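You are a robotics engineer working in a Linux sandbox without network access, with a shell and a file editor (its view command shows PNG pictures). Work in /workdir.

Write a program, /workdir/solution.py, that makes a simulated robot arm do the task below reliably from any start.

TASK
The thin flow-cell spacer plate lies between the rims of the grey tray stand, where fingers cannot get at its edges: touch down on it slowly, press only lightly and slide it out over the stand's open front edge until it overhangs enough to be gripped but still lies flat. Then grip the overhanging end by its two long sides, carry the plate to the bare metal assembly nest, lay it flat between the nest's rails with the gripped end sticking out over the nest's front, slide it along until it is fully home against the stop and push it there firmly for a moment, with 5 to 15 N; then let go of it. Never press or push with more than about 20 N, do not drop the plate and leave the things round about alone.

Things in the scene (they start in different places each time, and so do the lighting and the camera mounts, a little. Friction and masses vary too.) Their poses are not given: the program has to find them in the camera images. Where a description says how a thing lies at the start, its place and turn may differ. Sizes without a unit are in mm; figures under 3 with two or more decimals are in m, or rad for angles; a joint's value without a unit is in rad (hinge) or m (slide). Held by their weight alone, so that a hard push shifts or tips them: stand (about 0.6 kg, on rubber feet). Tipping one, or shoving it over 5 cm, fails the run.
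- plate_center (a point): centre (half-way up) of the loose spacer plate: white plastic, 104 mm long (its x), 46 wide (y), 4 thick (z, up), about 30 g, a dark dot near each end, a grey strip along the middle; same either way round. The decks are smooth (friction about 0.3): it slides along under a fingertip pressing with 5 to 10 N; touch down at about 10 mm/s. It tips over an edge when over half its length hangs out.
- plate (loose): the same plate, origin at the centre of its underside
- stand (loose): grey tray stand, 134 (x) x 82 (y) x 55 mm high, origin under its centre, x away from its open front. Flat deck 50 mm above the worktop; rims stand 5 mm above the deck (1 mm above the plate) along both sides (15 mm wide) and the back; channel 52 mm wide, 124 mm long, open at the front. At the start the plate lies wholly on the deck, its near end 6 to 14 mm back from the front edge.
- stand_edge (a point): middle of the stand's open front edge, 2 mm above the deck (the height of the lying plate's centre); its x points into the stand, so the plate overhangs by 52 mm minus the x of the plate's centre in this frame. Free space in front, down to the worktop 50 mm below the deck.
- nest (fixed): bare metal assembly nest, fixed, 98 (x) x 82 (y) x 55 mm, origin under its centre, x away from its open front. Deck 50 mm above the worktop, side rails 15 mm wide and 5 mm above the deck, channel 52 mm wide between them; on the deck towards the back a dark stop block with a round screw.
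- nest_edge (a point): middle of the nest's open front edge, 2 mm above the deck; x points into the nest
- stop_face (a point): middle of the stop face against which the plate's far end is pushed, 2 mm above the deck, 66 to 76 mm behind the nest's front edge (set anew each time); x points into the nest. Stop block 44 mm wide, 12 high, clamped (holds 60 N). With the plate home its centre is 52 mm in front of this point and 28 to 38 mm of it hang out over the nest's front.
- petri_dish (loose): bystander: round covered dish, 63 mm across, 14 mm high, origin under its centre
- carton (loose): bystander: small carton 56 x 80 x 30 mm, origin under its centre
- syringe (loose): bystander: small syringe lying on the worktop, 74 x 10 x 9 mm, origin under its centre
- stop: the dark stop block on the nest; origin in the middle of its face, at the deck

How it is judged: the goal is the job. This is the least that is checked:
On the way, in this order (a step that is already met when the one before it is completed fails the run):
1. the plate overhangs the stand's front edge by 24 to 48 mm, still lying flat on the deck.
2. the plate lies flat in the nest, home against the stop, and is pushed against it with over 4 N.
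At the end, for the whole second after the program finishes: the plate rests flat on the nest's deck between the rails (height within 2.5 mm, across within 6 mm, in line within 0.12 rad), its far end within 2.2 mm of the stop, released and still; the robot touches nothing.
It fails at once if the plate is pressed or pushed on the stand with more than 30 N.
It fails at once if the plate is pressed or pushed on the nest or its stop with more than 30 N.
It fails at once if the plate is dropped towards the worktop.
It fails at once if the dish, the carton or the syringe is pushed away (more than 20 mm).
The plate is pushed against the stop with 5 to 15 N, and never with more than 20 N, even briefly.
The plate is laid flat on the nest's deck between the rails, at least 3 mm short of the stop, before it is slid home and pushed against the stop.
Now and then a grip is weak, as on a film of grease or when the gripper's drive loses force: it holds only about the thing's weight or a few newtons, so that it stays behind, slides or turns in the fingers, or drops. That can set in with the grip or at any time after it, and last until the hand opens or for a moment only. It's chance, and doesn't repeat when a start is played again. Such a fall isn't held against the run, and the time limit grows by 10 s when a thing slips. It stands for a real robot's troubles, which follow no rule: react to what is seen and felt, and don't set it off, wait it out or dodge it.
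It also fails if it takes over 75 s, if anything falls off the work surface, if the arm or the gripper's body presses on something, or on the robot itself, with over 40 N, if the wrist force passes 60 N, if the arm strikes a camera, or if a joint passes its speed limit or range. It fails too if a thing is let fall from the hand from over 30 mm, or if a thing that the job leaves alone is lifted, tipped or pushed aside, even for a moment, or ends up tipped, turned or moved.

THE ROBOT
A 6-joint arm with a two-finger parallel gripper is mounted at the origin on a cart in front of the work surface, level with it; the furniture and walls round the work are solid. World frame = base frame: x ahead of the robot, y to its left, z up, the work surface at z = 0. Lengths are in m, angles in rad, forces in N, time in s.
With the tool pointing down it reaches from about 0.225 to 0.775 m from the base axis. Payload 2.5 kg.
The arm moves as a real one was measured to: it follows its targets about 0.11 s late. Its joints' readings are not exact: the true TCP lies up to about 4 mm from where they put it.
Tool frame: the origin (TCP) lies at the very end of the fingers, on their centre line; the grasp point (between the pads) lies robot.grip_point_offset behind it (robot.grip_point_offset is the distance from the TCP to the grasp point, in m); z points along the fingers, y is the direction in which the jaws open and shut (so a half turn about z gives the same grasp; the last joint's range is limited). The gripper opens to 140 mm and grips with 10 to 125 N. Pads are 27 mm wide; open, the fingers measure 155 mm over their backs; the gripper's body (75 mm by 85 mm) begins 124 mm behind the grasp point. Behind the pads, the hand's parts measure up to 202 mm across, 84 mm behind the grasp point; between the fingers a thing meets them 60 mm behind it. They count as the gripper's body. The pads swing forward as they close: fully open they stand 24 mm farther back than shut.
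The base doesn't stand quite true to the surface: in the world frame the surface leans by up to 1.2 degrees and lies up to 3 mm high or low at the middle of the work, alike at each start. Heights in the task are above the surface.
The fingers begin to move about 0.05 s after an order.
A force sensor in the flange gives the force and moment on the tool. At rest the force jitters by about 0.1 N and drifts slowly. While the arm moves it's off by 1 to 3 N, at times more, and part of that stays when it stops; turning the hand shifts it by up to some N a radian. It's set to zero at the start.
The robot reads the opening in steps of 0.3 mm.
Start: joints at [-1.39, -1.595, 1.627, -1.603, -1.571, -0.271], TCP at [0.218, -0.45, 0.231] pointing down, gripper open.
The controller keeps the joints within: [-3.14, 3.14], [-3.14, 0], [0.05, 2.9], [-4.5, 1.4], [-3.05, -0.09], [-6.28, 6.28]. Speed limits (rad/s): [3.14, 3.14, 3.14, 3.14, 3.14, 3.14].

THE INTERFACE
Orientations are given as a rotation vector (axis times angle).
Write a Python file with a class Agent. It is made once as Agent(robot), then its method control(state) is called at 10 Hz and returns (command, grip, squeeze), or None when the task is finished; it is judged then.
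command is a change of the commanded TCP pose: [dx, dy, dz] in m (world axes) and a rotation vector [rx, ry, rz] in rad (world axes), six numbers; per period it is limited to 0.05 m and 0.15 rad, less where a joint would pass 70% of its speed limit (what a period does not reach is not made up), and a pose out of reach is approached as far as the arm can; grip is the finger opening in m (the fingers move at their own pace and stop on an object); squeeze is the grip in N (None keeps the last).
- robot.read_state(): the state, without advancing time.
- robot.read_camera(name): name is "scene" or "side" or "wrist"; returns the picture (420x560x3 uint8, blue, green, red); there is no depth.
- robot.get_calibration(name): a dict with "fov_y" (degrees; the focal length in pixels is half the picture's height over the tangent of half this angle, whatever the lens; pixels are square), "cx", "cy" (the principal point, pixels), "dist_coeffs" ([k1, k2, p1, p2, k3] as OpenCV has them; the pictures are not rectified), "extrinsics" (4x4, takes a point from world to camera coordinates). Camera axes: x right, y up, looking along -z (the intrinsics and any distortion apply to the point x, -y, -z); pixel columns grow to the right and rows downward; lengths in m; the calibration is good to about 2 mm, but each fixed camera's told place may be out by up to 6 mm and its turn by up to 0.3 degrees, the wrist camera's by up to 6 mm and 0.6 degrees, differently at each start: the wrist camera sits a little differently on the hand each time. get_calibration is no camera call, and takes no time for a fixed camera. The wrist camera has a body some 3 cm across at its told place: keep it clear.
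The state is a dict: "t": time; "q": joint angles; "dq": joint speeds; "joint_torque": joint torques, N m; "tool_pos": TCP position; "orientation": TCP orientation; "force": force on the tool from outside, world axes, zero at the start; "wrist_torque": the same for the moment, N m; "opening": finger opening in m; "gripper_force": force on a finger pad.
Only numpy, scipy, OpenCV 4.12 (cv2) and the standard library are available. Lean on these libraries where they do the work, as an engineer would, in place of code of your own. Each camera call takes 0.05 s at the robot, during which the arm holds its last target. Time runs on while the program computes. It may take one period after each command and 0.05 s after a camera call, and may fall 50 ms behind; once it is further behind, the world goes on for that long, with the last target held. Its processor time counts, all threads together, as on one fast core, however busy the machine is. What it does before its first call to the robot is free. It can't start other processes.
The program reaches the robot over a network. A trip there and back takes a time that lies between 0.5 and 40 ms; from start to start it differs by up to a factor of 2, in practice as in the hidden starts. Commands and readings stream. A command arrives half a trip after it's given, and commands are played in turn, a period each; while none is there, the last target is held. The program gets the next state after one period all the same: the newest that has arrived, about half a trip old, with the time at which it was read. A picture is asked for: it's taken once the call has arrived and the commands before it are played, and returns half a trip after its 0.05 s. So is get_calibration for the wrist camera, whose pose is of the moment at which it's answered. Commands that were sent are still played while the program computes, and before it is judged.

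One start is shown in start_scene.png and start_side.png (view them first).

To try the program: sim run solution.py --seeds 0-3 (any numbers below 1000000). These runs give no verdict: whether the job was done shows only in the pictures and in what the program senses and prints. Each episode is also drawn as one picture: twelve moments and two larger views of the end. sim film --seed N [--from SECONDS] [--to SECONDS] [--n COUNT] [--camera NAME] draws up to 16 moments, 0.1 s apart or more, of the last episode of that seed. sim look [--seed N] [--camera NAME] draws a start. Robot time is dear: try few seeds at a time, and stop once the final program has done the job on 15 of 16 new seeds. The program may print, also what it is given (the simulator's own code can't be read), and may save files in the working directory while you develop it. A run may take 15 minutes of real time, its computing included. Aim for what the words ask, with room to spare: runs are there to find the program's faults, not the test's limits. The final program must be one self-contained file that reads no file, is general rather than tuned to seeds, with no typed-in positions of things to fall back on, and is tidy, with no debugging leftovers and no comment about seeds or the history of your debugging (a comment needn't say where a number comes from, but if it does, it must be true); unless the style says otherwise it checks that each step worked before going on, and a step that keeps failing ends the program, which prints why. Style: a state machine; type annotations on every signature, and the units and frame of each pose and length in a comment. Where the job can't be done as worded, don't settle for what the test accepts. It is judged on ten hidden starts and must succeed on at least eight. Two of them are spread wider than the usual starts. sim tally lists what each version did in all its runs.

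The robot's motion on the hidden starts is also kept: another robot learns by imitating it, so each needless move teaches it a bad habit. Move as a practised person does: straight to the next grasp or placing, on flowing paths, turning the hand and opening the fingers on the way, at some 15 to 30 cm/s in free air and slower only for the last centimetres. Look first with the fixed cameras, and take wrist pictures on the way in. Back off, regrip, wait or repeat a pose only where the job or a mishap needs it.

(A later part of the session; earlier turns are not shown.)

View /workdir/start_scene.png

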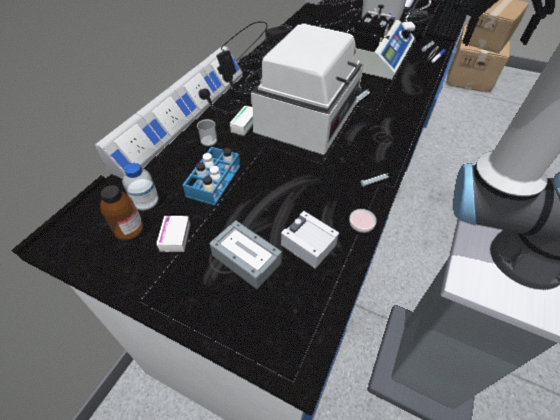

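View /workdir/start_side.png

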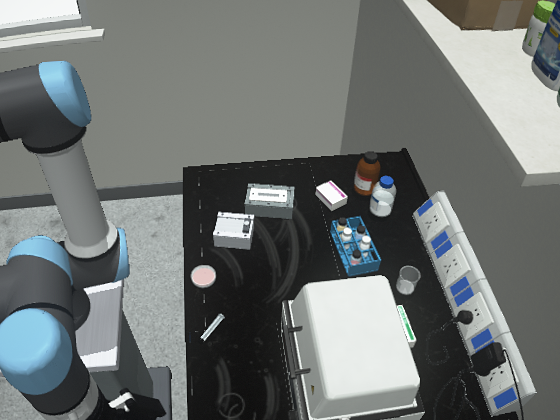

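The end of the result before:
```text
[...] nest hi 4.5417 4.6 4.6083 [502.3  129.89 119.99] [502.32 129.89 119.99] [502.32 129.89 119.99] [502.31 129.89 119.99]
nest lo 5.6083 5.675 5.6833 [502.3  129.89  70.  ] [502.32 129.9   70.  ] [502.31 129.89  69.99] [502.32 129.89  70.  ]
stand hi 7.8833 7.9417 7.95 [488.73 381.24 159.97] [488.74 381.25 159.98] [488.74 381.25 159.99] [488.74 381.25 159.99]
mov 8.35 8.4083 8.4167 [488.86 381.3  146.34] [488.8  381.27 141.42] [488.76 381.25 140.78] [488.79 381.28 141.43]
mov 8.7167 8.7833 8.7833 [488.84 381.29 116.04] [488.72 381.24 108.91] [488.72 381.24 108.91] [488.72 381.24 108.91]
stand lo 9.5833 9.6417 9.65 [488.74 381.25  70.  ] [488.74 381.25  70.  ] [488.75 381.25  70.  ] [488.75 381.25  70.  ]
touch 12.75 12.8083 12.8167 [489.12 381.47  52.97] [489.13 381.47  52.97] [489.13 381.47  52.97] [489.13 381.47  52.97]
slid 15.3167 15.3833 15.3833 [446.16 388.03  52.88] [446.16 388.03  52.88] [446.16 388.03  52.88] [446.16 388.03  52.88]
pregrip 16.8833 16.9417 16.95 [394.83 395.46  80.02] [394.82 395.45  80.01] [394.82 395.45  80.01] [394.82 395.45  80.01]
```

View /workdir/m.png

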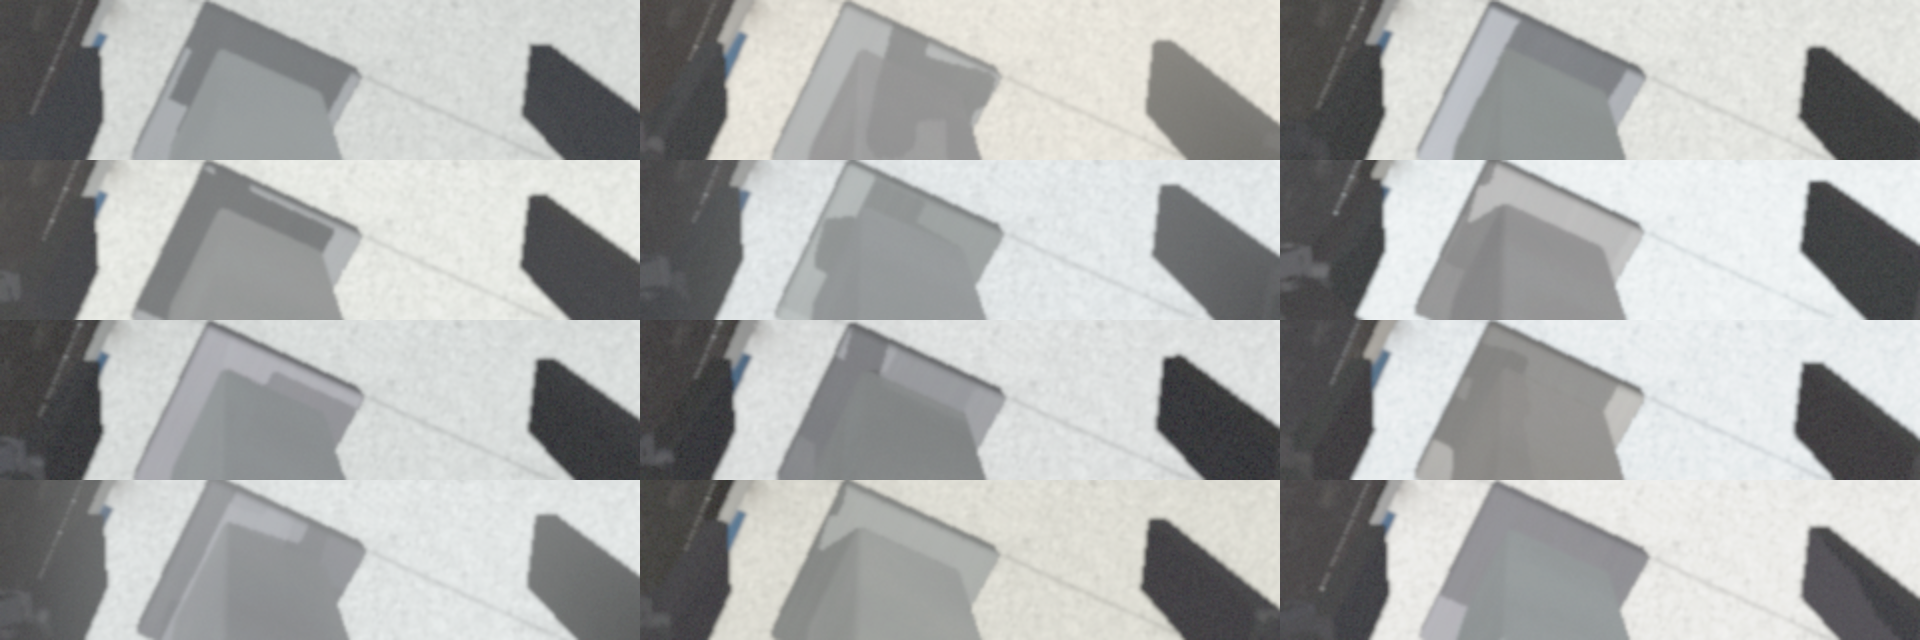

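```bash
cd /workdir; cat > t.py <<'E'
import pickle,numpy as np,cv2
from scipy.spatial.transform import Rotation as R
from scipy.optimize import least_squares
np.set_printoptions(precision=2,suppress=True,linewidth=200)
log,pics=pickle.load(open('data/p1.pkl','rb'))
k=pics[0][2];f=210/np.tan(np.radians(k['fov_y'])/2);K=np.array([[f,0,k['cx']],[0,f,k['cy']],[0,0,1]]);D=k['dist_coeffs']
def TT(st):
    T=np.eye(4);T[:3,:3]=R.from_rotvec(st['orientation']).as_matrix();T[:3,3]=st['tool_pos'];return T
X=np.linalg.inv(TT(pics[0][5]))@np.linalg.inv(k['extrinsics'])@np.diag([1,-1,-1,1])
out=[]
for s in range(24):
    d=pickle.load(open(f'data/start{s}.pkl','rb'));g=cv2.cvtColor(d['wrist'][0],cv2.COLOR_BGR2GRAY)[225:300,400:470]
    g=cv2.resize(g,None,fx=8,fy=8,interpolation=cv2.INTER_CUBIC).astype(float)
    m=g<(np.percentile(g,15)+np.percentile(g,70))/2
    ys,xs=np.nonzero(m);top=np.sort(ys)[60];l1=xs[ys==top+24].min();xl=xs.min();yb=ys[xs<=xl+1].mean()
    p=(np.array([[l1,top-1],[xl,yb]])+.5)/8-.5+[400,225]
    n=cv2.undistortPoints(p.reshape(-1,1,2),K,D)[:,0];dd=np.c_[n,np.ones(2)]@X[:3,:3].T
    out.append(((X[:3,3]+dd*((-.024-X[2,3])/dd[:,2])[:,None])*1e3)[:,:2].ravel())
out=np.array(out);print(out,out.mean(0),out.std(0))
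def dots(im):
    g=cv2.GaussianBlur(cv2.cvtColor(im,cv2.COLOR_BGR2GRAY),(0,0),.7)
    c=cv2.morphologyEx(g,cv2.MORPH_CLOSE,cv2.getStructuringElement(cv2.MORPH_ELLIPSE,(13,13))).astype('f')
    r=(c-g)/np.maximum(c,1)*(c>60)
    n,l,s,ce=cv2.connectedComponentsWithStats((r>.3).astype('u1'))
    o=[]
    for i in range(1,n):
        x,y,w,h,a=s[i]
        if 6<=a<=130 and max(w,h)<=14 and max(w,h)<1.7*min(w,h):
            W=(r[y:y+h,x:x+w]-.3)*(l[y:y+h,x:x+w]==i)
            if W.max()>.2:
                m=cv2.moments(W);o.append((x+m['m10']/m['m00'],y+m['m01']/m['m00']))
    return np.array(o)
S=np.array([[x,y,0] for x in(-52,0,52) for y in(-33.5,33.5)])/1e3;N=np.array([[x,y,0] for x in(-36,36) for y in(-33.5,33.5)])/1e3
for i in range(4,13):
    n,im,k,a,b,c=pics[i];o=dots(im);M,x0=(N,[.58,.106,.055,0,0,-.25]) if i<6 else (S,[.489,.381,.055,0,0,-.2])
    for st in ((a,b) if n=='mov' else (b,)):
        C=np.linalg.inv(TT(st)@X)
        def pr(x):
            P=(R.from_rotvec(x[3:]).apply(M)+x[:3])@C[:3,:3].T+C[:3,3]
            return cv2.projectPoints(P,np.zeros(3),np.zeros(3),K,D)[0][:,0]
        dd=np.linalg.norm(pr(np.array(x0))[:,None]-o,axis=2);j=dd.argmin(1);ok=dd.min(1)<16
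        r=least_squares(lambda x:np.r_[(pr(x)-o[j])[ok].ravel()/.15,x[3:5]/.03],x0)
        print(n,len(o),ok.sum(),r.x[:3]*1e3,np.degrees(r.x[3:]),np.sqrt(np.mean(r.fun[:-2]**2))*.15,st['tool_pos'][2])
E
python3 t.py
```

```text
[[  9.05  72.09 -15.27  72.13]
 [ 10.48  66.   -13.21  66.48]
 [  8.26  70.93 -16.98  71.03]
 [ 12.48  71.11 -12.65  71.22]
 [ 15.96  67.97  -8.59  68.02]
 [ 17.25  70.56  -6.36  70.59]
 [ 11.07  73.78 -13.68  74.01]
 [ 12.31  69.3  -12.18  69.8 ]
 [  9.68  69.51 -13.97  69.31]
 [ 12.56  73.52 -11.21  73.63]
 [ 11.09  64.6  -13.59  64.64]
 [  8.35  71.5  -16.78  72.04]
 [ 13.17  71.03 -11.61  71.1 ]
 [ 11.85  74.94 -12.36  75.14]
 [  9.85  71.33 -15.47  71.38]
 [ 11.88  65.84 -14.57  66.46]
 [  7.74  70.82 -16.99  70.86]
 [ 13.87  71.61  -9.8   71.58]
 [  6.93  73.1  -17.57  73.  ]
 [ 11.    66.86 -14.28  66.94]
 [ 11.86  71.1  -13.28  71.3 ]
 [ 13.87  71.53 -11.04  71.81]
 [ 12.3   70.21 -11.33  70.39]
 [  8.35  73.52 -16.8   73.6 ]] [ 11.3   70.53 -13.31  70.69] [2.49 2.6  2.76 2.56]
nest hi 16 4 [578.54  96.31  54.92] [ -0.26   0.15 -12.8 ] 0.05518212558278054 0.1199935874524773
nest lo 13 4 [578.71  96.5   55.05] [ -0.19   0.16 -12.77] 0.02997517500254345 0.06999943330880726
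stand hi 15 6 [486.1  372.22  54.29] [ -0.28   0.18 -11.71] 0.11220215577230958 0.15998238131515663
mov 12 5 [485.99 372.36  54.38] [  0.17  -0.08 -11.92] 0.11185137423137513 0.1463419651392736
mov 12 5 [485.9  372.31  49.47] [  0.17  -0.07 -11.92] 0.11184845503096773 0.14142433880325994
mov 11 5 [486.12 372.43  54.78] [ -0.4    0.12 -11.76] 0.02854746684363608 0.11604029168739435
mov 11 5 [485.97 372.36  47.66] [ -0.41   0.14 -11.76] 0.0285778661739498 0.10891180164171345
stand lo 10 4 [486.35 372.68  54.64] [ -0.11   0.1  -11.81] 0.010952199912600097 0.06999774574538938
touch 12 4 [486.36 372.78  54.41] [ -0.1    0.11 -11.84] 0.016562511272373924 0.05297270467746853
slid 12 6 [486.22 372.7   54.11] [ -0.29  -0.03 -11.73] 0.0730956819228768 0.052877610533098564
pregrip 14 6 [486.36 372.57  54.41] [ -0.28  -0.06 -11.74] 0.06699223782031616 0.08000850849873681
```

```bash
cd /workdir; cat > solution.py <<'E'
"""Slide the spacer plate off its stand, carry it to the nest and push it home.

Units are m, rad, N and s. Frames:
  world    the robot's base frame, z up.
  hand     origin at the TCP, x along the tool's x, z up along the fingers.
  fixture  stand or nest: origin in the middle of the deck's open front edge,
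           x into the channel, z up.
  plate    origin in the middle of the top face, x away from the gripped end.
  camera   as OpenCV has it: x right, y down, z ahead.
A Pose is a 4x4 matrix that takes points from the frame it is named after to
the frame given in its comment.
"""
from __future__ import annotations

from collections import Counter, deque
from dataclasses import dataclass
from enum import Enum, auto
from itertools import combinations, permutations
from typing import Any, Callable, Generator, Optional, Sequence

import cv2
import numpy as np
from scipy.interpolate import BSpline
from scipy.optimize import least_squares
from scipy.spatial.transform import Rotation

Array = np.ndarray
Pose = np.ndarray

PERIOD = 0.1                    # s between commands
UP = np.array([0.0, 0.0, 1.0])  # world
TOOL_IN_HAND = np.diag([1.0, -1.0, -1.0, 1.0])

# The parts, m.
PLATE_LENGTH, PLATE_WIDTH, PLATE_THICKNESS = 0.104, 0.046, 0.004
PLATE_DOTS = np.array([[-0.043, 0.0, 0.0], [0.043, 0.0, 0.0]])  # plate frame
DECK_HEIGHT = 0.050             # above the worktop
RAIL_HEIGHT = 0.005             # above the deck
STOP_HEIGHT, STOP_DEPTH = 0.012, 0.016
STOP_RANGE = (0.066, 0.076)     # x of the stop's face, nest frame
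TIP_EDGE = np.array([0.0125, 0.0, 0.0])  # middle of the shut fingertips' front edge, hand frame

# The job, m.
OVERHANG = 0.035                # of the plate over the stand's edge, for gripping
OVERHANG_RANGE = (0.030, 0.046)
PRESS_X = 0.003                 # where the fingertips press, plate frame
GRIP_POINT = np.array([-0.0415, 0.0, -0.011])  # TCP while gripping, plate frame
GRIP_OPENING = 0.060
LAY_GAP = 0.007                 # between plate and stop when the plate is laid down
CARRY_HEIGHT = 0.032            # of the plate above the decks
HOME_GAP = 0.0015               # largest gap seen between plate and stop that counts as home

# Forces, N, and the arm's stiffness in contact, N/m.
SQUEEZE, PRESS_FORCE, PUSH_FORCE = 60.0, 7.0, 9.5
STIFFNESS = 12500.0

# Speeds, m/s, and acceleration, m/s^2.
FREE_SPEED, NEAR_SPEED, SLIDE_SPEED, TOUCH_SPEED, SEAT_SPEED = 0.28, 0.15, 0.05, 0.007, 0.005
ACCELERATION = 0.6

PICTURE_AGE = 0.06              # s by which a picture precedes the state read after it
MAX_TRIES = 4                   # of any one state


class Failure(Exception):
    """The job cannot go on; the message says why."""


# ---------------------------------------------------------------- geometry

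def make_pose(origin: Sequence[float], yaw: float = 0.0, pitch: float = 0.0, roll: float = 0.0) -> Pose:
    """Pose from an origin (m) and angles (rad) in the parent frame; pitch > 0 dips the x axis."""
    pose = np.eye(4)
    pose[:3, :3] = Rotation.from_euler("ZYX", [yaw, pitch, roll]).as_matrix()
    pose[:3, 3] = origin
    return pose


def apply(pose: Pose, points: Any) -> Array:
    """Points (m) taken from the pose's own frame to its parent frame."""
    return np.asarray(points) @ pose[:3, :3].T + pose[:3, 3]


def yaw_of(pose: Pose) -> float:
    """Heading (rad) of the pose's x axis in its parent frame."""
    return float(np.arctan2(pose[1, 0], pose[0, 0]))


def hand_pose(state: dict[str, Any]) -> Pose:
    """The measured hand in the world."""
    tool = np.eye(4)
    tool[:3, :3] = Rotation.from_rotvec(state["orientation"]).as_matrix()
    tool[:3, 3] = state["tool_pos"]
    return tool @ TOOL_IN_HAND


def between(start: Pose, end: Pose, share: float) -> Pose:
    """The pose that lies the given share of the way from start to end, in their parent frame."""
    turn = Rotation.from_matrix(end[:3, :3] @ start[:3, :3].T).as_rotvec()
    pose = np.eye(4)
    pose[:3, :3] = Rotation.from_rotvec(share * turn).as_matrix() @ start[:3, :3]
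    pose[:3, 3] = start[:3, 3] + share * (end[:3, 3] - start[:3, 3])
    return pose


def shifted(pose: Pose, offset: Array) -> Pose:
    """The pose moved by an offset (m) given in its parent frame."""
    return make_pose(offset) @ pose


def smoothstep(share: float) -> float:
    share = min(max(share, 0.0), 1.0)
    return share * share * (3.0 - 2.0 * share)


class Path:
    """A flowing move of the hand, one world pose per period, whose goal may be corrected under way."""

    def __init__(self, start: Pose, vias: Sequence[Array], goal: Pose, speed: float,
                 end_speed: float = 0.0, turn: tuple[float, float] = (0.0, 0.9)) -> None:
        """Poses and the corner points `vias` (m) are in the world; speeds are in m/s.

        The hand turns between the two shares of the way given in `turn`.
        """
        corners = np.array([start[:3, 3], *vias, goal[:3, 3]])
        degree = min(2, len(corners) - 1)
        knots = np.pad(np.linspace(0.0, 1.0, len(corners) - degree + 1), degree, mode="edge")
        points = BSpline(knots, corners, degree)(np.linspace(0.0, 1.0, 200))
        legs = np.diff(points, axis=0)
        lengths = np.maximum(np.linalg.norm(legs, axis=1), 1e-9)
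        way = np.r_[0.0, np.cumsum(lengths)]
        bend = np.linalg.norm(np.diff(legs / lengths[:, None], axis=0), axis=1) / lengths[1:]
        limits = np.r_[0.0, np.minimum(speed, np.sqrt(ACCELERATION / (bend + 1e-9))), end_speed]
        speeds = np.sqrt(np.min(limits ** 2 + 2.0 * ACCELERATION * np.abs(way[:, None] - way), axis=1))
        times = np.r_[0.0, np.cumsum(2.0 * lengths / (speeds[:-1] + speeds[1:]))]
        angle = Rotation.from_matrix(goal[:3, :3] @ start[:3, :3].T).magnitude()
        count = int(np.ceil(max(times[-1], 1.8 * angle / (turn[1] - turn[0])) / PERIOD))
        self.poses: deque[Pose] = deque()
        for time in np.linspace(0.0, times[-1], count + 1)[1:]:
            share = np.interp(time, times, way) / way[-1]
            pose = between(start, goal, smoothstep((share - turn[0]) / (turn[1] - turn[0])))
            pose[:3, 3] = [np.interp(time, times, axis) for axis in points.T]
            self.poses.append(pose)

    def remaining(self) -> float:
        """Length of the way still to go, m."""
        points = np.array([pose[:3, 3] for pose in self.poses]).reshape(-1, 3)
        return float(np.linalg.norm(np.diff(points, axis=0), axis=1).sum())

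    def retarget(self, goal: Pose) -> None:
        """Bend the rest of the path so that it ends at a new goal (world)."""
        offset = goal[:3, 3] - self.poses[-1][:3, 3]
        turn = Rotation.from_matrix(goal[:3, :3] @ self.poses[-1][:3, :3].T).as_rotvec()
        for index, pose in enumerate(self.poses, 1):
            share = smoothstep(index / max(len(self.poses) - 1, 1))
            pose[:3, 3] += share * offset
            pose[:3, :3] = Rotation.from_rotvec(share * turn).as_matrix() @ pose[:3, :3]


# ---------------------------------------------------------------- vision

@dataclass(frozen=True)
class Model:
    """What a fixture looks like from above."""
    name: str
    length: float                                # m along its x
    patches: tuple[tuple[float, ...], ...]       # x from, x to, half width (m, about its centre), grey
    screws: Array                                # m, fixture frame


def rail_screws(xs: Sequence[float]) -> Array:
    """The screws on both rails at the given x (m, fixture frame)."""
    return np.array([[x, y, RAIL_HEIGHT] for x in xs for y in (-0.0335, 0.0335)])


STAND = Model("stand", 0.134,
              ((-0.067, 0.067, 0.041, 160), (-0.057, 0.047, 0.023, 245), (-0.034, 0.024, 0.005, 165)),
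              rail_screws((0.015, 0.067, 0.119)))
NEST = Model("nest", 0.098,
             ((-0.049, 0.049, 0.041, 230), (0.022, 0.038, 0.022, 70), (0.025, 0.035, 0.006, 220)),
             rail_screws((0.013, 0.085)))


class View:
    """A grey picture with its lens and the camera's pose in the world."""

    def __init__(self, picture: Array, calibration: dict[str, Any], pose: Optional[Pose] = None) -> None:
        self.grey = cv2.cvtColor(picture, cv2.COLOR_BGR2GRAY)
        focal = picture.shape[0] / 2.0 / np.tan(np.radians(calibration["fov_y"]) / 2.0)
        self.lens = np.array([[focal, 0.0, calibration["cx"]], [0.0, focal, calibration["cy"]], [0.0, 0.0, 1.0]])
        self.distortion = np.asarray(calibration["dist_coeffs"], float)
        self.pose = told_pose(calibration) if pose is None else pose

    def project(self, points: Array) -> Array:
        """Pixels of world points (m)."""
        local = apply(np.linalg.inv(self.pose), points).reshape(-1, 3)
        return cv2.projectPoints(local, np.zeros(3), np.zeros(3), self.lens, self.distortion)[0][:, 0]

    def cast(self, pixels: Array, frame: Pose, height: float) -> Array:
        """Where the pixels' rays meet the plane z = height (m) of a frame (world pose), in that frame."""
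        if len(pixels) == 0:
            return np.empty((0, 3))
        camera = np.linalg.inv(frame) @ self.pose
        rays = cv2.undistortPoints(np.reshape(pixels, (-1, 1, 2)), self.lens, self.distortion)[:, 0]
        rays = np.c_[rays, np.ones(len(rays))] @ camera[:3, :3].T
        return camera[:3, 3] + rays * ((height - camera[2, 3]) / rays[:, 2:])

    def top_view(self, frame: Pose, corner: Sequence[float], size: tuple[int, int], step: float) -> Array:
        """The picture resampled on a grid in a frame (world pose): columns along x, rows along y.

        The grid starts at `corner` (m, in that frame) and has `size` cells of `step` m.
        """
        grid = np.array([[step, 0.0, corner[0]], [0.0, step, corner[1]], [0.0, 0.0, corner[2]], [0.0, 0.0, 1.0]])
        to_camera = (np.linalg.inv(self.pose) @ frame @ grid)[:3]
        maps = cv2.initUndistortRectifyMap(self.lens, self.distortion, np.linalg.inv(to_camera), np.eye(3),
                                           size, cv2.CV_32FC1)
        return cv2.remap(self.grey, *maps, cv2.INTER_LINEAR).astype(np.float32)

    def dots(self) -> Array:
        """Pixels of the small dark round spots that lie on something bright."""
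        smooth = cv2.GaussianBlur(self.grey, (0, 0), 0.7)
        kernel = cv2.getStructuringElement(cv2.MORPH_ELLIPSE, (13, 13))
        ground = cv2.morphologyEx(smooth, cv2.MORPH_CLOSE, kernel).astype(np.float32)
        contrast = (1.0 - smooth / np.maximum(ground, 1.0)) * (ground > 55) - 0.3
        _, labels, boxes, _ = cv2.connectedComponentsWithStats((contrast > 0).astype(np.uint8))
        found = []
        for label, (left, top, width, height, area) in enumerate(boxes):
            if area >= 5 and max(width, height) <= min(14, 2 * min(width, height)):
                box = np.s_[top:top + height, left:left + width]
                weights = contrast[box] * (labels[box] == label)
                if weights.max() > 0.15:
                    moments = cv2.moments(weights)
                    found.append((left + moments["m10"] / moments["m00"], top + moments["m01"] / moments["m00"]))
        return np.array(found).reshape(-1, 2)


def told_pose(calibration: dict[str, Any]) -> Pose:
    """A camera in the world, as its calibration has it."""
    return np.linalg.inv(calibration["extrinsics"]) @ np.diag([1.0, -1.0, -1.0, 1.0])


def draw_template(patches: Sequence[Sequence[float]], yaw: float, step: float) -> tuple[Array, Array]:
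    """Top view of a part turned by yaw (rad), at `step` m a cell, and the mask of it with a dark border."""
    fine, border = 4, 0.008
    _, half_length, half_width, _ = patches[0]
    size = int(2.0 * np.hypot(half_length + border, half_width + border) / step)
    turn = make_pose(np.zeros(3), yaw)[:2, :2]

    def paint(ground: int, boxes: Sequence[Sequence[float]]) -> Array:
        canvas = np.full((size * fine, size * fine), ground, np.uint8)
        for near, far, half, grey in boxes:
            box = np.array([[near, -half], [far, -half], [far, half], [near, half]]) @ turn.T
            cv2.fillConvexPoly(canvas, np.round((box / step + size / 2) * fine - 0.5).astype(np.int32), grey)
        return cv2.resize(canvas, (size, size), interpolation=cv2.INTER_AREA).astype(np.float32)

    outline = (-half_length - border, half_length + border, half_width + border, 1)
    return paint(40, patches), paint(0, [outline])


def search(view: View, patches: Sequence[Sequence[float]], height: float, yaws: Array) -> tuple[float, Pose]:
    """Best match within the arm's reach for a part whose top is `height` m up: score, centre in the world."""
    step, corner = 0.003, np.array([0.22, -0.32, height])  # m, world
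    top = view.top_view(np.eye(4), corner, (210, 310), step)
    best = (-1.0, np.eye(4))
    for yaw in yaws:
        template, mask = draw_template(patches, yaw, step)
        scores = cv2.matchTemplate(top, template, cv2.TM_CCOEFF_NORMED, mask=mask)
        _, score, _, cell = cv2.minMaxLoc(np.where(np.abs(scores) <= 1.0, scores, 0.0))
        if score > best[0]:
            best = (score, make_pose(corner + np.r_[np.add(cell, (len(template) - 1) / 2) * step, 0.0], yaw))
    return best


def fit_fixture(view: View, model: Model, guess: Pose) -> Optional[Pose]:
    """The fixture in the world, from its screws, if they are seen near the guess (world)."""
    pixels = view.dots()
    seen = view.cast(pixels, guess, RAIL_HEIGHT) @ [1.0, 1j, 0.0]
    screws = model.screws @ [1.0, 1j, 0.0]
    near = [np.flatnonzero(np.abs(seen - screw) < 0.035) for screw in screws]
    best: tuple[int, float, list[int], list[int]] = (0, 0.0, [], [])
    for first, second in combinations(range(len(screws)), 2):
        for a in near[first]:
            for b in near[second]:
                turn = (seen[b] - seen[a]) / (screws[second] - screws[first])
                if abs(abs(turn) - 1.0) < 0.07 and abs(np.angle(turn)) < 0.4:
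                    misses = np.abs((seen[a] + turn * (screws - screws[first]))[:, None] - seen)
                    hits = np.flatnonzero(misses.min(axis=1) < 0.002)
                    best = max(best, (len(hits), -misses.min(axis=1)[hits].sum(),
                                      list(hits), list(misses.argmin(axis=1)[hits])))
    count, _, hits, matches = best
    if count < max(3, len(screws) - 2):
        return None

    def residuals(x: Array) -> Array:
        misses = view.project(apply(guess @ make_pose(x[:3], *x[3:]), model.screws[hits])) - pixels[matches]
        return np.r_[misses.ravel() / 0.15, x[4:] / 0.008]

    fit = least_squares(residuals, np.zeros(6), method="lm", max_nfev=60)
    if np.abs(fit.fun).max() > 6.0:
        return None
    pose = guess @ make_pose(fit.x[:3], *fit.x[3:])
    return make_pose(pose[:3, 3], yaw_of(pose))


def fit_plate(view: View, fixture: Pose) -> Optional[Pose]:
    """The plate in the frame of the fixture (world pose) in whose channel it lies, from its dots.

    If the fingers hide the near dot, the plate is taken to lie in line with the channel.
    """
    seen = view.cast(view.dots(), fixture, PLATE_THICKNESS)
    seen = seen[(np.abs(seen[:, 1]) < 0.012) & (seen[:, 0] > -0.06) & (seen[:, 0] < 0.12)]
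    span = PLATE_DOTS[1, 0] - PLATE_DOTS[0, 0]
    for near, far in permutations(seen, 2):
        along = far - near
        if along[0] > 0 and abs(np.linalg.norm(along) - span) < 0.003:
            return make_pose((near + far) / 2.0, np.arctan2(along[1], along[0]))
    far_dots = seen[(np.abs(seen[:, 1]) < 0.005) & (seen[:, 0] > 0.04)]
    return make_pose(far_dots[0] - PLATE_DOTS[1]) if len(far_dots) == 1 else None


def fit_held_plate(view: View, hand: Pose, held: Pose) -> Optional[Pose]:
    """The plate in the hand frame, given the hand (world) and where the plate last was (hand frame).

    Between the pads it can only slide in their plane and dip.
    """
    pixels = view.dots()
    expected = view.project(apply(hand @ held, PLATE_DOTS))
    near = [np.flatnonzero(np.all(np.abs(pixels - dot) < (18, 60), axis=1)) for dot in expected]

    def moved(x: Array) -> Pose:
        return held @ make_pose(GRIP_POINT * [1, 0, 0] + [x[0], 0.0, x[1]], 0.0, x[2]) @ make_pose(-GRIP_POINT * [1, 0, 0])

    def residuals(x: Array, pair: list[int]) -> Array:
        misses = view.project(apply(hand @ moved(x), PLATE_DOTS)) - pixels[pair]
        return np.r_[misses.ravel() / 0.2, x / (0.02, 0.002, 0.3)]

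    fits = [least_squares(residuals, np.zeros(3), args=([a, b],), method="lm", max_nfev=30)
            for a in near[0] for b in near[1] if a != b]
    best = min(fits, key=lambda fit: fit.cost, default=None)
    return moved(best.x) if best is not None and best.cost < 20.0 else None


def fit_stop(view: View, nest: Pose) -> Optional[float]:
    """x (m, nest frame) of the stop's face, from the back edge of its dark top; `nest` is in the world."""
    step, start = 0.00025, STOP_RANGE[0] + STOP_DEPTH - 0.003  # m
    top = view.top_view(nest, (start, -0.018, STOP_HEIGHT), (64, 145), step)
    profile = np.median(np.r_[top[:30], top[-30:]], axis=0)
    rise = profile[6:] - profile[:-6]
    edge = int(rise.argmax())
    return start + (edge + 3) * step - STOP_DEPTH if rise[edge] > 20.0 else None


def fit_fingertips(view: View, hand: Pose) -> Optional[Array]:
    """Pixel of TIP_EDGE, from the outline of the shut fingers before a bright ground; `hand` is in the world."""
    step, reach = 0.0002, 0.010  # m
    outline = np.array([[0.0, -0.0105], [0.0125, -0.007], [0.0125, 0.007], [0.0, 0.007]])  # m, hand x, y at z = 0
    corner = np.array([0.002, -0.014])
    template = np.ones((125, 72), np.uint8)
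    cv2.fillConvexPoly(template, np.round((outline - corner) / step).astype(np.int32), 0)
    margin = round(reach / step)
    top = view.top_view(hand, (*(corner - reach), 0.0), (72 + 2 * margin, 125 + 2 * margin), step)
    dark = np.percentile(top, 5)
    scores = cv2.matchTemplate(np.clip(top, dark + 25.0, dark + 90.0), template.astype(np.float32),
                               cv2.TM_CCOEFF_NORMED)
    _, score, _, cell = cv2.minMaxLoc(scores)
    if score < 0.8:
        return None
    return view.project(apply(hand, TIP_EDGE + np.r_[np.array(cell) * step - reach, 0.0]))[0]


# ---------------------------------------------------------------- the state machine

class State(Enum):
    SURVEY = auto()
    APPROACH = auto()
    TOUCH = auto()
    SLIDE_OUT = auto()
    GRIP = auto()
    CARRY = auto()
    LAY = auto()
    PUSH = auto()
    RELEASE = auto()
    DONE = auto()


Steps = Generator[None, None, Any]  # yields once a period, having set the hand's target


class Agent:
    """Each state is a generator that sets the target period by period and returns the next state."""

    def __init__(self, robot: Any) -> None:
        self.robot = robot
        self.state = robot.read_state()
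        self.target = hand_pose(self.state)         # commanded hand, world
        self.opening = self.state["opening"]        # commanded, m
        self.forces: deque[Array] = deque(maxlen=4)  # latest readings, N, world
        self.calibration = robot.get_calibration("wrist")
        self.mount = np.linalg.inv(self.target) @ told_pose(self.calibration)  # wrist camera, hand frame
        self.tip_pixel: Optional[Array] = None      # where the wrist camera sees TIP_EDGE
        self.stand = np.eye(4)                      # world
        self.nest = np.eye(4)                       # world
        self.plate = np.eye(4)                      # world, while it lies on something
        self.held = np.eye(4)                       # the plate, hand frame, while it is gripped
        self.stop = STOP_RANGE[0]                   # x of the stop's face, m, nest frame
        self.idle_force = np.zeros(3)               # reading just before the last contact, N, world
        self.steps = self.run()

    def control(self, state: dict[str, Any]) -> Optional[tuple[Array, float, float]]:
        self.state = state
        self.forces.append(np.asarray(state["force"]))
        before = self.target
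        try:
            next(self.steps)
        except StopIteration:
            return None
        except Failure as failure:
            print(f"Giving up: {failure}.")
            return None
        turn = Rotation.from_matrix(self.target[:3, :3] @ before[:3, :3].T).as_rotvec()
        return np.r_[self.target[:3, 3] - before[:3, 3], turn], self.opening, SQUEEZE

    def run(self) -> Steps:
        handlers: dict[State, Callable[[], Steps]] = {
            State.SURVEY: self.survey, State.APPROACH: self.approach, State.TOUCH: self.touch,
            State.SLIDE_OUT: self.slide_out, State.GRIP: self.grip, State.CARRY: self.carry,
            State.LAY: self.lay, State.PUSH: self.push, State.RELEASE: self.release}
        tries: Counter[State] = Counter()
        state = State.SURVEY
        while state is not State.DONE:
            tries[state] += 1
            if tries[state] > MAX_TRIES:
                raise Failure(f"{state.name} was tried {MAX_TRIES} times")
            self.report(state.name)
            state = yield from handlers[state]()
        self.report("done")

    def report(self, text: str) -> None:
        print(f"{self.state['t']:5.1f} s  {text}")

    # ---- moving and feeling

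    def follow(self, path: Path, until: float = -1.0) -> Steps:
        """Play the path, to its end or until no more than `until` m of it are left."""
        while path.poses and path.remaining() > until:
            self.target = path.poses.popleft()
            yield

    def creep(self, direction: Array, speed: float, force: float, limit: float) -> Steps:
        """Move along a world direction at `speed` m/s until `force` N resist; False after `limit` m."""
        readings = deque(list(self.forces)[-2:], maxlen=6)
        for _ in range(int(limit / (speed * PERIOD))):
            self.idle_force = np.median(readings, axis=0)
            self.target = shifted(self.target, direction * speed * PERIOD)
            yield
            if self.resistance(direction) > force:
                return True
            readings.append(self.forces[-1])
        return False

    def resistance(self, direction: Array) -> float:
        """Contact force (N) that opposes a move along the world direction."""
        return float((self.idle_force - self.forces[-1]) @ direction)

    def lean(self, direction: Array, force: float) -> None:
        """In contact, set the target so far beyond the hand along the world direction as gives `force` N."""
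        lead = (self.target[:3, 3] - self.state["tool_pos"]) @ direction
        self.target = shifted(self.target, direction * (force / STIFFNESS - lead))

    def regulate(self, direction: Array, force: float) -> Array:
        """This period's correction (m, world) towards pressing with `force` N along the direction."""
        return direction * np.clip(0.35 * (force - self.resistance(direction)) / STIFFNESS, -0.001, 0.0004)

    # ---- looking

    def look(self) -> tuple[View, Pose]:
        """A wrist picture, and the hand in the world at the moment it was taken."""
        before = self.robot.read_state()
        picture = self.robot.read_camera("wrist")
        after = self.robot.read_state()
        share = max(0.0, 1.0 - PICTURE_AGE / max(after["t"] - before["t"], PICTURE_AGE))
        hand = between(hand_pose(before), hand_pose(after), share)
        return View(picture, self.calibration, hand @ self.mount), hand

    def align_camera(self, view: View, hand: Pose, rise: float = 0.0) -> None:
        """Raise the camera's mount by `rise` m and shift it sideways to see the fingertips where they are."""
        self.mount = shifted(self.mount, UP * rise)
        view.pose = hand @ self.mount
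        self.mount = shifted(self.mount, TIP_EDGE - view.cast(self.tip_pixel[None], hand, 0.0)[0])
        view.pose = hand @ self.mount

    def see_plate_on_stand(self, view: View) -> bool:
        """Update the stand and the plate on it; False unless both are seen."""
        stand = fit_fixture(view, STAND, self.stand)
        if stand is None:
            return False
        self.stand = stand
        plate = fit_plate(view, stand)
        if plate is not None:
            self.plate = stand @ plate
        return plate is not None

    def see_nest(self, view: View) -> bool:
        """Update the nest and its stop; False unless both are seen."""
        nest = fit_fixture(view, NEST, self.nest)
        if nest is None:
            return False
        self.nest = nest
        stop = fit_stop(view, nest)
        if stop is not None:
            self.stop = stop
        return stop is not None

    def overhang(self) -> float:
        """How far the plate sticks out over the stand's front edge, m."""
        return PLATE_LENGTH / 2.0 - (np.linalg.inv(self.stand) @ self.plate)[0, 3]

    def gap(self, plate: Pose) -> float:
        """Distance (m) from the far end of the plate (world pose) to the stop."""
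        return self.stop - apply(np.linalg.inv(self.nest) @ plate, [PLATE_LENGTH / 2.0, 0.0, 0.0])[0]

    # ---- the states

    def survey(self) -> Steps:
        """Find stand and nest roughly with the fixed cameras."""
        found: dict[str, Pose] = {}
        for camera in ("scene", "side"):
            view = View(self.robot.read_camera(camera), self.robot.get_calibration(camera))
            for model in (STAND, NEST):
                if model.name not in found:
                    score, centre = search(view, model.patches, DECK_HEIGHT + RAIL_HEIGHT, np.linspace(-1.05, 1.05, 15))
                    if score > 0.6:
                        found[model.name] = centre @ make_pose([-model.length / 2.0, 0.0, -RAIL_HEIGHT])
            if len(found) == 2:
                self.stand, self.nest = found[STAND.name], found[NEST.name]
                self.plate = self.stand @ make_pose([0.010 + PLATE_LENGTH / 2.0, 0.0, PLATE_THICKNESS])
                return State.APPROACH
        yield
        return State.SURVEY

    def approach(self) -> Steps:
        """Swing in from the front to just above the plate, shutting the fingers and looking on the way."""
        def goal() -> Pose:
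            return make_pose(apply(self.plate, [PRESS_X, 0.0, 0.007]), yaw_of(self.stand))

        self.opening = 0.0
        end = goal()[:3, 3]
        path = Path(self.target, [end + [-0.14, 0.0, 0.10], end + UP * 0.07], goal(), FREE_SPEED, TOUCH_SPEED, (0.0, 0.8))
        seen = False
        for distance in (0.10, 0.035):
            yield from self.follow(path, distance)
            view, hand = self.look()
            tip = fit_fingertips(view, hand)
            if tip is not None:
                self.tip_pixel = tip
                self.align_camera(view, hand)
            seen = self.see_plate_on_stand(view) and tip is not None
            path.retarget(goal())
        if not seen:
            raise Failure("the plate or the fingertips were not seen over the stand")
        yield from self.follow(path)
        return State.TOUCH

    def touch(self) -> Steps:
        """Come down on the plate; the height at which it is felt fixes the camera's height on the hand."""
        if not (yield from self.creep(-UP, TOUCH_SPEED, 2.0, 0.016)):
            raise Failure("the plate was not felt where it was seen")
        self.lean(-UP, PRESS_FORCE)
        yield
        view, hand = self.look()
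        if self.see_plate_on_stand(view):
            self.align_camera(view, hand, hand[2, 3] - self.plate[2, 3])
            self.see_plate_on_stand(view)
        return State.SLIDE_OUT

    def slide_out(self) -> Steps:
        """Draw the plate out along the middle of the channel under a light, steady pressure."""
        plate = np.linalg.inv(self.stand) @ self.plate
        shift = self.stand[:3, :3] @ [self.overhang() - OVERHANG, -plate[1, 3], 0.0]
        sink = np.zeros(3)
        for pose in Path(self.target, [], shifted(self.target, shift), SLIDE_SPEED).poses:
            sink += self.regulate(-UP, PRESS_FORCE)
            self.target = shifted(pose, sink)
            yield
        yield
        if not self.see_plate_on_stand(self.look()[0]):
            raise Failure("the plate was lost from sight while sliding it out")
        self.report(f"overhang {self.overhang() * 1e3:.1f} mm")
        return State.GRIP if OVERHANG_RANGE[0] < self.overhang() < OVERHANG_RANGE[1] else State.SLIDE_OUT

    def grip(self) -> Steps:
        """Hop to the overhanging end, opening the fingers on the way, and take it by its sides."""
        def goal() -> Pose:
            return self.plate @ make_pose(GRIP_POINT)

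        path = Path(self.target, [self.target[:3, 3] + UP * 0.014, goal()[:3, 3] + UP * 0.028], goal(), NEAR_SPEED)
        yield from self.follow(path, path.remaining() - 0.004)
        self.opening = GRIP_OPENING
        yield from self.follow(path, 0.022)
        if self.see_plate_on_stand(self.look()[0]):
            path.retarget(goal())
        yield from self.follow(path)
        yield
        self.opening = PLATE_WIDTH - 0.008
        for _ in range(8):
            yield
            if self.state["gripper_force"] > 0.7 * SQUEEZE:
                break
        view, hand = self.look()
        if abs(self.state["opening"] - PLATE_WIDTH) > 0.003 or not self.see_plate_on_stand(view):
            raise Failure("the plate was not gripped")
        self.held = np.linalg.inv(hand) @ self.plate
        return State.CARRY

    def carry(self) -> Steps:
        """Lift the plate out of the channel and bring it to just above the nest's deck."""
        def goal() -> Pose:
            centre = [self.stop - LAY_GAP - PLATE_LENGTH / 2.0, 0.0, PLATE_THICKNESS + 0.003]
            return self.nest @ make_pose(centre) @ np.linalg.inv(self.held)

        start, end = self.target[:3, 3], goal()[:3, 3]
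        path = Path(self.target, [start + UP * 0.018, start + UP * CARRY_HEIGHT + 0.15 * (end - start),
                                  end + UP * CARRY_HEIGHT + 0.1 * (start - end), end + UP * 0.022],
                    goal(), FREE_SPEED, TOUCH_SPEED, (0.1, 0.85))
        seen = False
        for distance in (path.remaining() - 0.012, 0.07, 0.014):
            yield from self.follow(path, distance)
            view, hand = self.look()
            held = fit_held_plate(view, hand, self.held)
            if held is None:
                raise Failure("the plate was lost")
            seen = self.see_nest(view)
            path.retarget(goal())
        if not seen:
            raise Failure("the nest was not seen")
        yield from self.follow(path)
        return State.LAY

    def lay(self) -> Steps:
        """Lower the plate until the deck is felt."""
        if not (yield from self.creep(-UP, SEAT_SPEED, 2.0, 0.007)):
            raise Failure("the nest's deck was not felt")
        self.lean(-UP, 1.0)
        yield
        view, hand = self.look()
        self.see_nest(view)
        plate = np.linalg.inv(self.nest) @ hand @ self.held
        self.report(f"laid {self.gap(hand @ self.held) * 1e3:.1f} mm short of the stop {plate[:3, 3] * 1e3}")
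        return State.PUSH

    def push(self) -> Steps:
        """Slide the plate to the stop and press it there for a moment."""
        ahead = self.nest[:3, 0]
        near = shifted(self.target, ahead * (self.gap(self.target @ self.held) - 0.002))
        yield from self.follow(Path(self.target, [], near, 0.02, SEAT_SPEED))
        if not (yield from self.creep(ahead, SEAT_SPEED, 2.5, 0.006)):
            raise Failure("the stop was not felt")
        self.lean(ahead, 0.7 * PUSH_FORCE)
        firm = 0
        for _ in range(20):
            yield
            firm += abs(self.resistance(ahead) - PUSH_FORCE) < 2.0
            if firm == 6:
                break
            self.target = shifted(self.target, self.regulate(ahead, PUSH_FORCE))
        self.report(f"pushed with {self.resistance(ahead):.1f} N, gap {self.gap(hand_pose(self.state) @ self.held) * 1e3:.1f}")
        self.lean(ahead, 1.0)
        yield
        return State.RELEASE

    def release(self) -> Steps:
        """Let go, rise clear and see that the plate lies home."""
        self.opening = GRIP_OPENING
        for _ in range(10):
            yield
            if self.state["opening"] > GRIP_OPENING - 0.003:
                break
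        yield from self.follow(Path(self.target, [], self.target @ make_pose([-0.010, 0.0, 0.040]), NEAR_SPEED))
        yield
        view, _ = self.look()
        plate = fit_plate(view, self.nest) if self.see_nest(view) else None
        if plate is None:
            raise Failure("the plate was not seen in the nest")
        self.plate = self.nest @ plate
        self.report(f"gap {self.gap(self.plate) * 1e3:.1f} mm, across {plate[1, 3] * 1e3:.1f} mm, turn {yaw_of(plate):.3f} rad")
        return State.DONE
E
cat > wrap.py <<'E'

import pickle as _pk, time as _tm
_A=Agent
class _R:
    def __init__(s,r,log): s.r=r;s.log=log;s.grip_point_offset=r.grip_point_offset
    def read_state(s): return s.r.read_state()
    def get_calibration(s,n): return s.r.get_calibration(n)
    def read_camera(s,n):
        st=s.r.read_state();im=s.r.read_camera(n);s.log['pics'].append((n,im,st,s.r.get_calibration(n) if n!='wrist' else None));return im
class Agent(_A):
    def __init__(s,r):
        s.log={'pics':[],'st':[],'looks':[],'txt':[]};super().__init__(_R(r,s.log));s.log['cal']=s.calibration
    def report(s,t):
        super().report(t);s.log['txt'].append((s.state['t'],t))
    def look(s):
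        v,h=super().look();s.log['looks'].append((len(s.log['pics'])-1,v.pose.copy(),h,s.stand.copy(),s.nest.copy(),s.held.copy(),s.plate.copy()));return v,h
    def control(s,st):
        try: r=super().control(st)
        except Exception:
            import traceback;traceback.print_exc();r=None
        s.log['st'].append((st,s.target.copy(),s.opening))
        if r is None: s.log['mount']=s.mount;_pk.dump(s.log,open('/workdir/data/last.pkl','wb'))
        return r
E
cat > go.sh <<'E'
#!/bin/bash
cat solution.py wrap.py $EXTRA > dev.py
for s in "$@"; do rm -f data/last.pkl; sim run dev.py --seeds $s | grep -v '^1 run'; mv data/last.pkl data/run$s.pkl; done
E
cat > show.py <<'E'
import pickle,sys,numpy as np,cv2
np.set_printoptions(precision=1,suppress=True,linewidth=200,floatmode='fixed')
L=pickle.load(open(f'data/run{sys.argv[1]}.pkl','rb'));a,b=map(float,sys.argv[2:4]) if len(sys.argv)>2 else (0,0)
for st,T,o in L['st']:
    if a<=st['t']<=b: print(f"{st['t']:.2f}",T[:3,3]*1e3,st['tool_pos']*1e3,st['force'],f"{st['opening']*1e3:.1f} {st['gripper_force']:.1f}",[x for t,x in L['txt'] if t==st['t']] or '')
ims=[]
for n,im,st,_ in L['pics']:
    if n=='wrist':
        im=im[0:320,170:450].copy();cv2.putText(im,f"{st['t']:.1f}",(5,20),0,.6,(0,255,255));ims.append(im)
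ims+=[0*ims[0]]*(-len(ims)%6)
cv2.imwrite('m.png',np.vstack([np.hstack(ims[i:i+6]) for i in range(0,len(ims),6)]))
E
chmod +x go.sh
cat > t.py <<'E'
import pickle,time
from solution import *
np.set_printoptions(precision=4,suppress=True,linewidth=200)
for s in range(24):
    d=pickle.load(open(f'data/start{s}.pkl','rb'));v=View(*d['scene']);t=time.process_time();o=[]
    for m in(STAND,NEST):
        sc,c=search(v,m.patches,.055,np.linspace(-1.05,1.05,15))
        v2=View(*d['scene']);p=v.project(c[:3,3])[0];cv2.circle(v2.grey,p.astype(int),22,20,-1)
        s2,c2=search(v2,m.patches,.055,np.linspace(-1.05,1.05,15))
        o+=[round(sc,2),c[:2,3],round(yaw_of(c),2),'2nd',round(s2,2),c2[:2,3]]
    print(s,*o,round(time.process_time()-t,2))
log,pics=pickle.load(open('data/p1.pkl','rb'))
for n,im,k,a,b,c in pics[4:]:
    v=View(im,k);h=hand_pose(b);t=time.process_time();tip=fit_fingertips(v,h);st=fit_fixture(v,STAND,make_pose([.42,.39,.05],-.15));ne=fit_fixture(v,NEST,make_pose([.53,.12,.05],-.3))
    print(n,tip,None if st is None else (st[:3,3],None if fit_plate(v,st) is None else fit_plate(v,st)[:3,3]),None if ne is None else (ne[:3,3],fit_stop(v,ne)),time.process_time()-t)
E
python3 t.py
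```

```text
0 0.9 [0.55 0.19] -0.3 2nd 0.61 [0.697 0.289] 0.79 [0.5905 0.0355] 0.15 2nd 0.64 [0.7045 0.2785] 0.67
1 0.83 [ 0.571 -0.032] 0.15 2nd 0.7 [0.688 0.277] 0.86 [0.4675 0.3355] 0.0 2nd 0.56 [0.7015 0.2785] 0.65
2 0.89 [0.487 0.382] -0.15 2nd 0.66 [0.706 0.268] 0.76 [0.5785 0.1075] -0.3 2nd 0.59 [0.5065 0.3775] 0.66
3 0.9 [ 0.526 -0.044] 0.0 2nd 0.71 [0.712 0.289] 0.89 [0.5065 0.3355] -0.15 2nd 0.59 [ 0.5455 -0.0455] 0.6
4 0.87 [0.541 0.4  ] -0.15 2nd 0.71 [0.73  0.301] 0.8 [0.6205 0.0445] -0.15 2nd 0.66 [0.5605 0.3925] 0.66
5 0.89 [ 0.544 -0.023] -0.15 2nd 0.61 [0.523 0.271] 0.8 [0.5305 0.2725] -0.3 2nd 0.66 [ 0.5635 -0.0245] 0.6
6 0.89 [0.538 0.265] 0.0 2nd 0.64 [0.586 0.088] 0.77 [0.5935 0.0745] -0.15 2nd 0.67 [0.5575 0.2635] 0.64
7 0.94 [0.559 0.025] -0.15 2nd 0.65 [0.715 0.268] 0.91 [0.5035 0.3715] 0.15 2nd 0.69 [0.5785 0.0205] 0.56
8 0.96 [0.484 0.286] 0.15 2nd 0.66 [0.727 0.283] 0.79 [0.5635 0.0415] -0.15 2nd 0.63 [0.5035 0.2905] 0.61
9 0.94 [0.55  0.112] 0.15 2nd 0.7 [0.694 0.283] 0.85 [0.5005 0.3955] 0.15 2nd 0.65 [0.5695 0.1165] 0.59
10 0.93 [0.514 0.217] -0.15 2nd 0.72 [0.685 0.283] 0.78 [ 0.5995 -0.0185] 0.15 2nd 0.61 [0.5335 0.2125] 0.63
11 0.86 [0.544 0.241] -0.3 2nd 0.67 [0.586 0.031] 0.7 [0.5935 0.0115] -0.15 2nd 0.56 [0.7135 0.3205] 0.6
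12 0.9 [0.607 0.109] -0.15 2nd 0.67 [0.739 0.286] 0.88 [0.4735 0.3895] -0.15 2nd 0.67 [0.6265 0.1045] 0.6
13 0.91 [0.562 0.139] -0.15 2nd 0.64 [0.733 0.274] 0.82 [0.6265 0.3085] -0.3 2nd 0.65 [0.5815 0.1345] 0.55
14 0.94 [ 0.637 -0.008] 0.15 2nd 0.71 [0.706 0.289] 0.85 [0.5125 0.3655] 0.15 2nd 0.6 [ 0.6595 -0.0065] 0.58
15 0.87 [0.523 0.358] -0.3 2nd 0.71 [0.703 0.28 ] 0.77 [0.5095 0.0085] -0.15 2nd 0.68 [0.5425 0.3535] 0.55
16 0.87 [0.496 0.154] -0.15 2nd 0.68 [0.742 0.292] 0.87 [0.6085 0.3325] 0.15 2nd 0.68 [0.5155 0.1495] 0.57
17 0.86 [0.559 0.391] 0.0 2nd 0.7 [0.718 0.271] 0.79 [0.5005 0.0925] 0.0 2nd 0.67 [0.5785 0.3895] 0.59
18 0.93 [0.568 0.157] -0.15 2nd 0.71 [0.727 0.283] 0.85 [0.4945 0.2875] 0.0 2nd 0.63 [0.5905 0.1525] 0.64
19 0.89 [ 0.574 -0.017] -0.15 2nd 0.61 [0.697 0.316] 0.88 [0.5545 0.4105] 0.0 2nd 0.66 [0.7015 0.2995] 0.6
20 0.92 [0.598 0.073] 0.0 2nd 0.71 [0.73  0.262] 0.75 [0.6265 0.2065] 0.3 2nd 0.65 [0.6175 0.0715] 0.59
21 0.86 [0.592 0.313] -0.15 2nd 0.71 [0.742 0.262] 0.84 [0.5095 0.0055] -0.15 2nd 0.69 [0.6115 0.3085] 0.57
22 0.91 [0.586 0.073] 0.0 2nd 0.67 [0.694 0.316] 0.9 [0.5725 0.3145] 0.15 2nd 0.63 [0.6055 0.0745] 0.61
23 0.88 [0.499 0.304] -0.15 2nd 0.71 [0.697 0.289] 0.72 [0.5665 0.1255] -0.15 2nd 0.54 [0.6985 0.2935] 0.6
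nest hi None (array([0.4205, 0.3873, 0.0489]), array([0.0635, 0.    , 0.004 ])) (array([0.5307, 0.1072, 0.05  ]), 0.0725) 0.043371276000000236
nest lo None (array([0.4208, 0.3872, 0.0491]), array([0.0635, 0.    , 0.004 ])) (array([0.5309, 0.1073, 0.0501]), 0.0725) 0.03578965500000031
stand hi [313.9445 231.9779] (array([0.4205, 0.3858, 0.0495]), array([0.0633, 0.0003, 0.004 ])) None 0.03163637299999955
mov [313.9473 231.9721] (array([0.4203, 0.3861, 0.0445]), None) None 0.023924381000000494
mov [313.9412 231.9798] (array([0.4204, 0.386 , 0.0427]), array([0.0633, 0.0002, 0.004 ])) None 0.029145489000001135
stand lo [314.2284 231.7208] (array([0.4208, 0.3864, 0.0497]), None) None 0.024938178999999394
touch [314.5174 231.455 ] (array([0.4208, 0.3865, 0.0495]), None) None 0.025397003000001916
slid [314.5067 231.4533] (array([0.4206, 0.3863, 0.0491]), array([ 0.0205, -0.0017,  0.004 ])) None 0.03365005400000243
pregrip None (array([0.4208, 0.3862, 0.0494]), array([ 0.0199, -0.0018,  0.004 ])) None 0.03039964399999917
```

```bash
cd /workdir; cat > t.py <<'E'
import pickle,time
from solution import *
np.set_printoptions(precision=3,suppress=True,linewidth=200)
def test(NP,conv):
  A=[];B=[];ims=[]
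  for s in range(24):
    d=pickle.load(open(f'data/start{s}.pkl','rb'));v=View(*d['scene']);v.grey=conv(d['scene'][0])
    Y=np.linspace(-.6,.6,9)
    def blank(c,L): cv2.fillConvexPoly(v.grey,v.project(apply(c,[[L,.04,0],[L,-.04,0],[-L,-.04,0],[-L,.04,0]])).astype(np.int32),20)
    g=v.grey.copy();s0,c=search(v,STAND.patches,.055,Y);blank(c,.06);s1,_=search(v,STAND.patches,.055,Y)
    sc,c=search(v,NP,.055,Y);ims.append(v.top_view(c,(-.07,-.07,0),(140,140),.001));blank(c,.045);s2,_=search(v,NP,.055,Y)
    A.append((s0,s1,sc,s2))
  A=np.array(A);print(A.min(0),A.max(0),(A[:,0]-A[:,1]).min(),(A[:,2]-A[:,3]).min())
  return ims
gr=lambda i:cv2.cvtColor(i,cv2.COLOR_BGR2GRAY);mx=lambda i:i.max(2)
ims=test(NEST.patches,gr);test(NEST.patches,mx)
test(((-0.049, 0.049, 0.041, 230), (0.022, 0.041, 0.022, 70), (0.028, 0.038, 0.005, 200)),mx)
cv2.imwrite('m.png',np.vstack([np.hstack(ims[i:i+8]) for i in(0,8,16)]).astype('u1'))
log,pics=pickle.load(open('data/p1.pkl','rb'))
for n,im,k,a,b,c in pics[9:]:
    v=View(im,k);st=fit_fixture(v,STAND,make_pose([.42,.39,.05],-.15));p=v.dots();q=v.cast(p,st,.004);ok=(abs(q[:,1])<.012)&(abs(q[:,0])<.13)
    print(n,q[ok],[v.grey[int(y+.5),int(x+.5)] for x,y in p[ok]])
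E
python3 t.py
```

View /workdir/m.png

```text
[0.827 0.579 0.704 0.506] [0.96  0.703 0.913 0.662] 0.19865059852600098 0.12894171476364136
[0.822 0.579 0.706 0.513] [0.96  0.707 0.913 0.669] 0.1914069652557373 0.1214364767074585
[0.822 0.579 0.715 0.538] [0.96  0.707 0.907 0.696] 0.1914069652557373 0.10725748538970947
stand lo [[ 0.106  0.     0.004]
 [ 0.07  -0.     0.004]
 [ 0.068  0.011  0.004]] [np.uint8(61), np.uint8(24), np.uint8(20)]
touch [[0.107 0.    0.004]
 [0.076 0.003 0.004]] [np.uint8(59), np.uint8(31)]
slid [[ 0.063 -0.002  0.004]
 [ 0.031  0.011  0.004]
 [ 0.032  0.001  0.004]] [np.uint8(59), np.uint8(23), np.uint8(31)]
pregrip [[ 0.063 -0.002  0.004]
 [-0.023 -0.002  0.004]] [np.uint8(61), np.uint8(32)]
```

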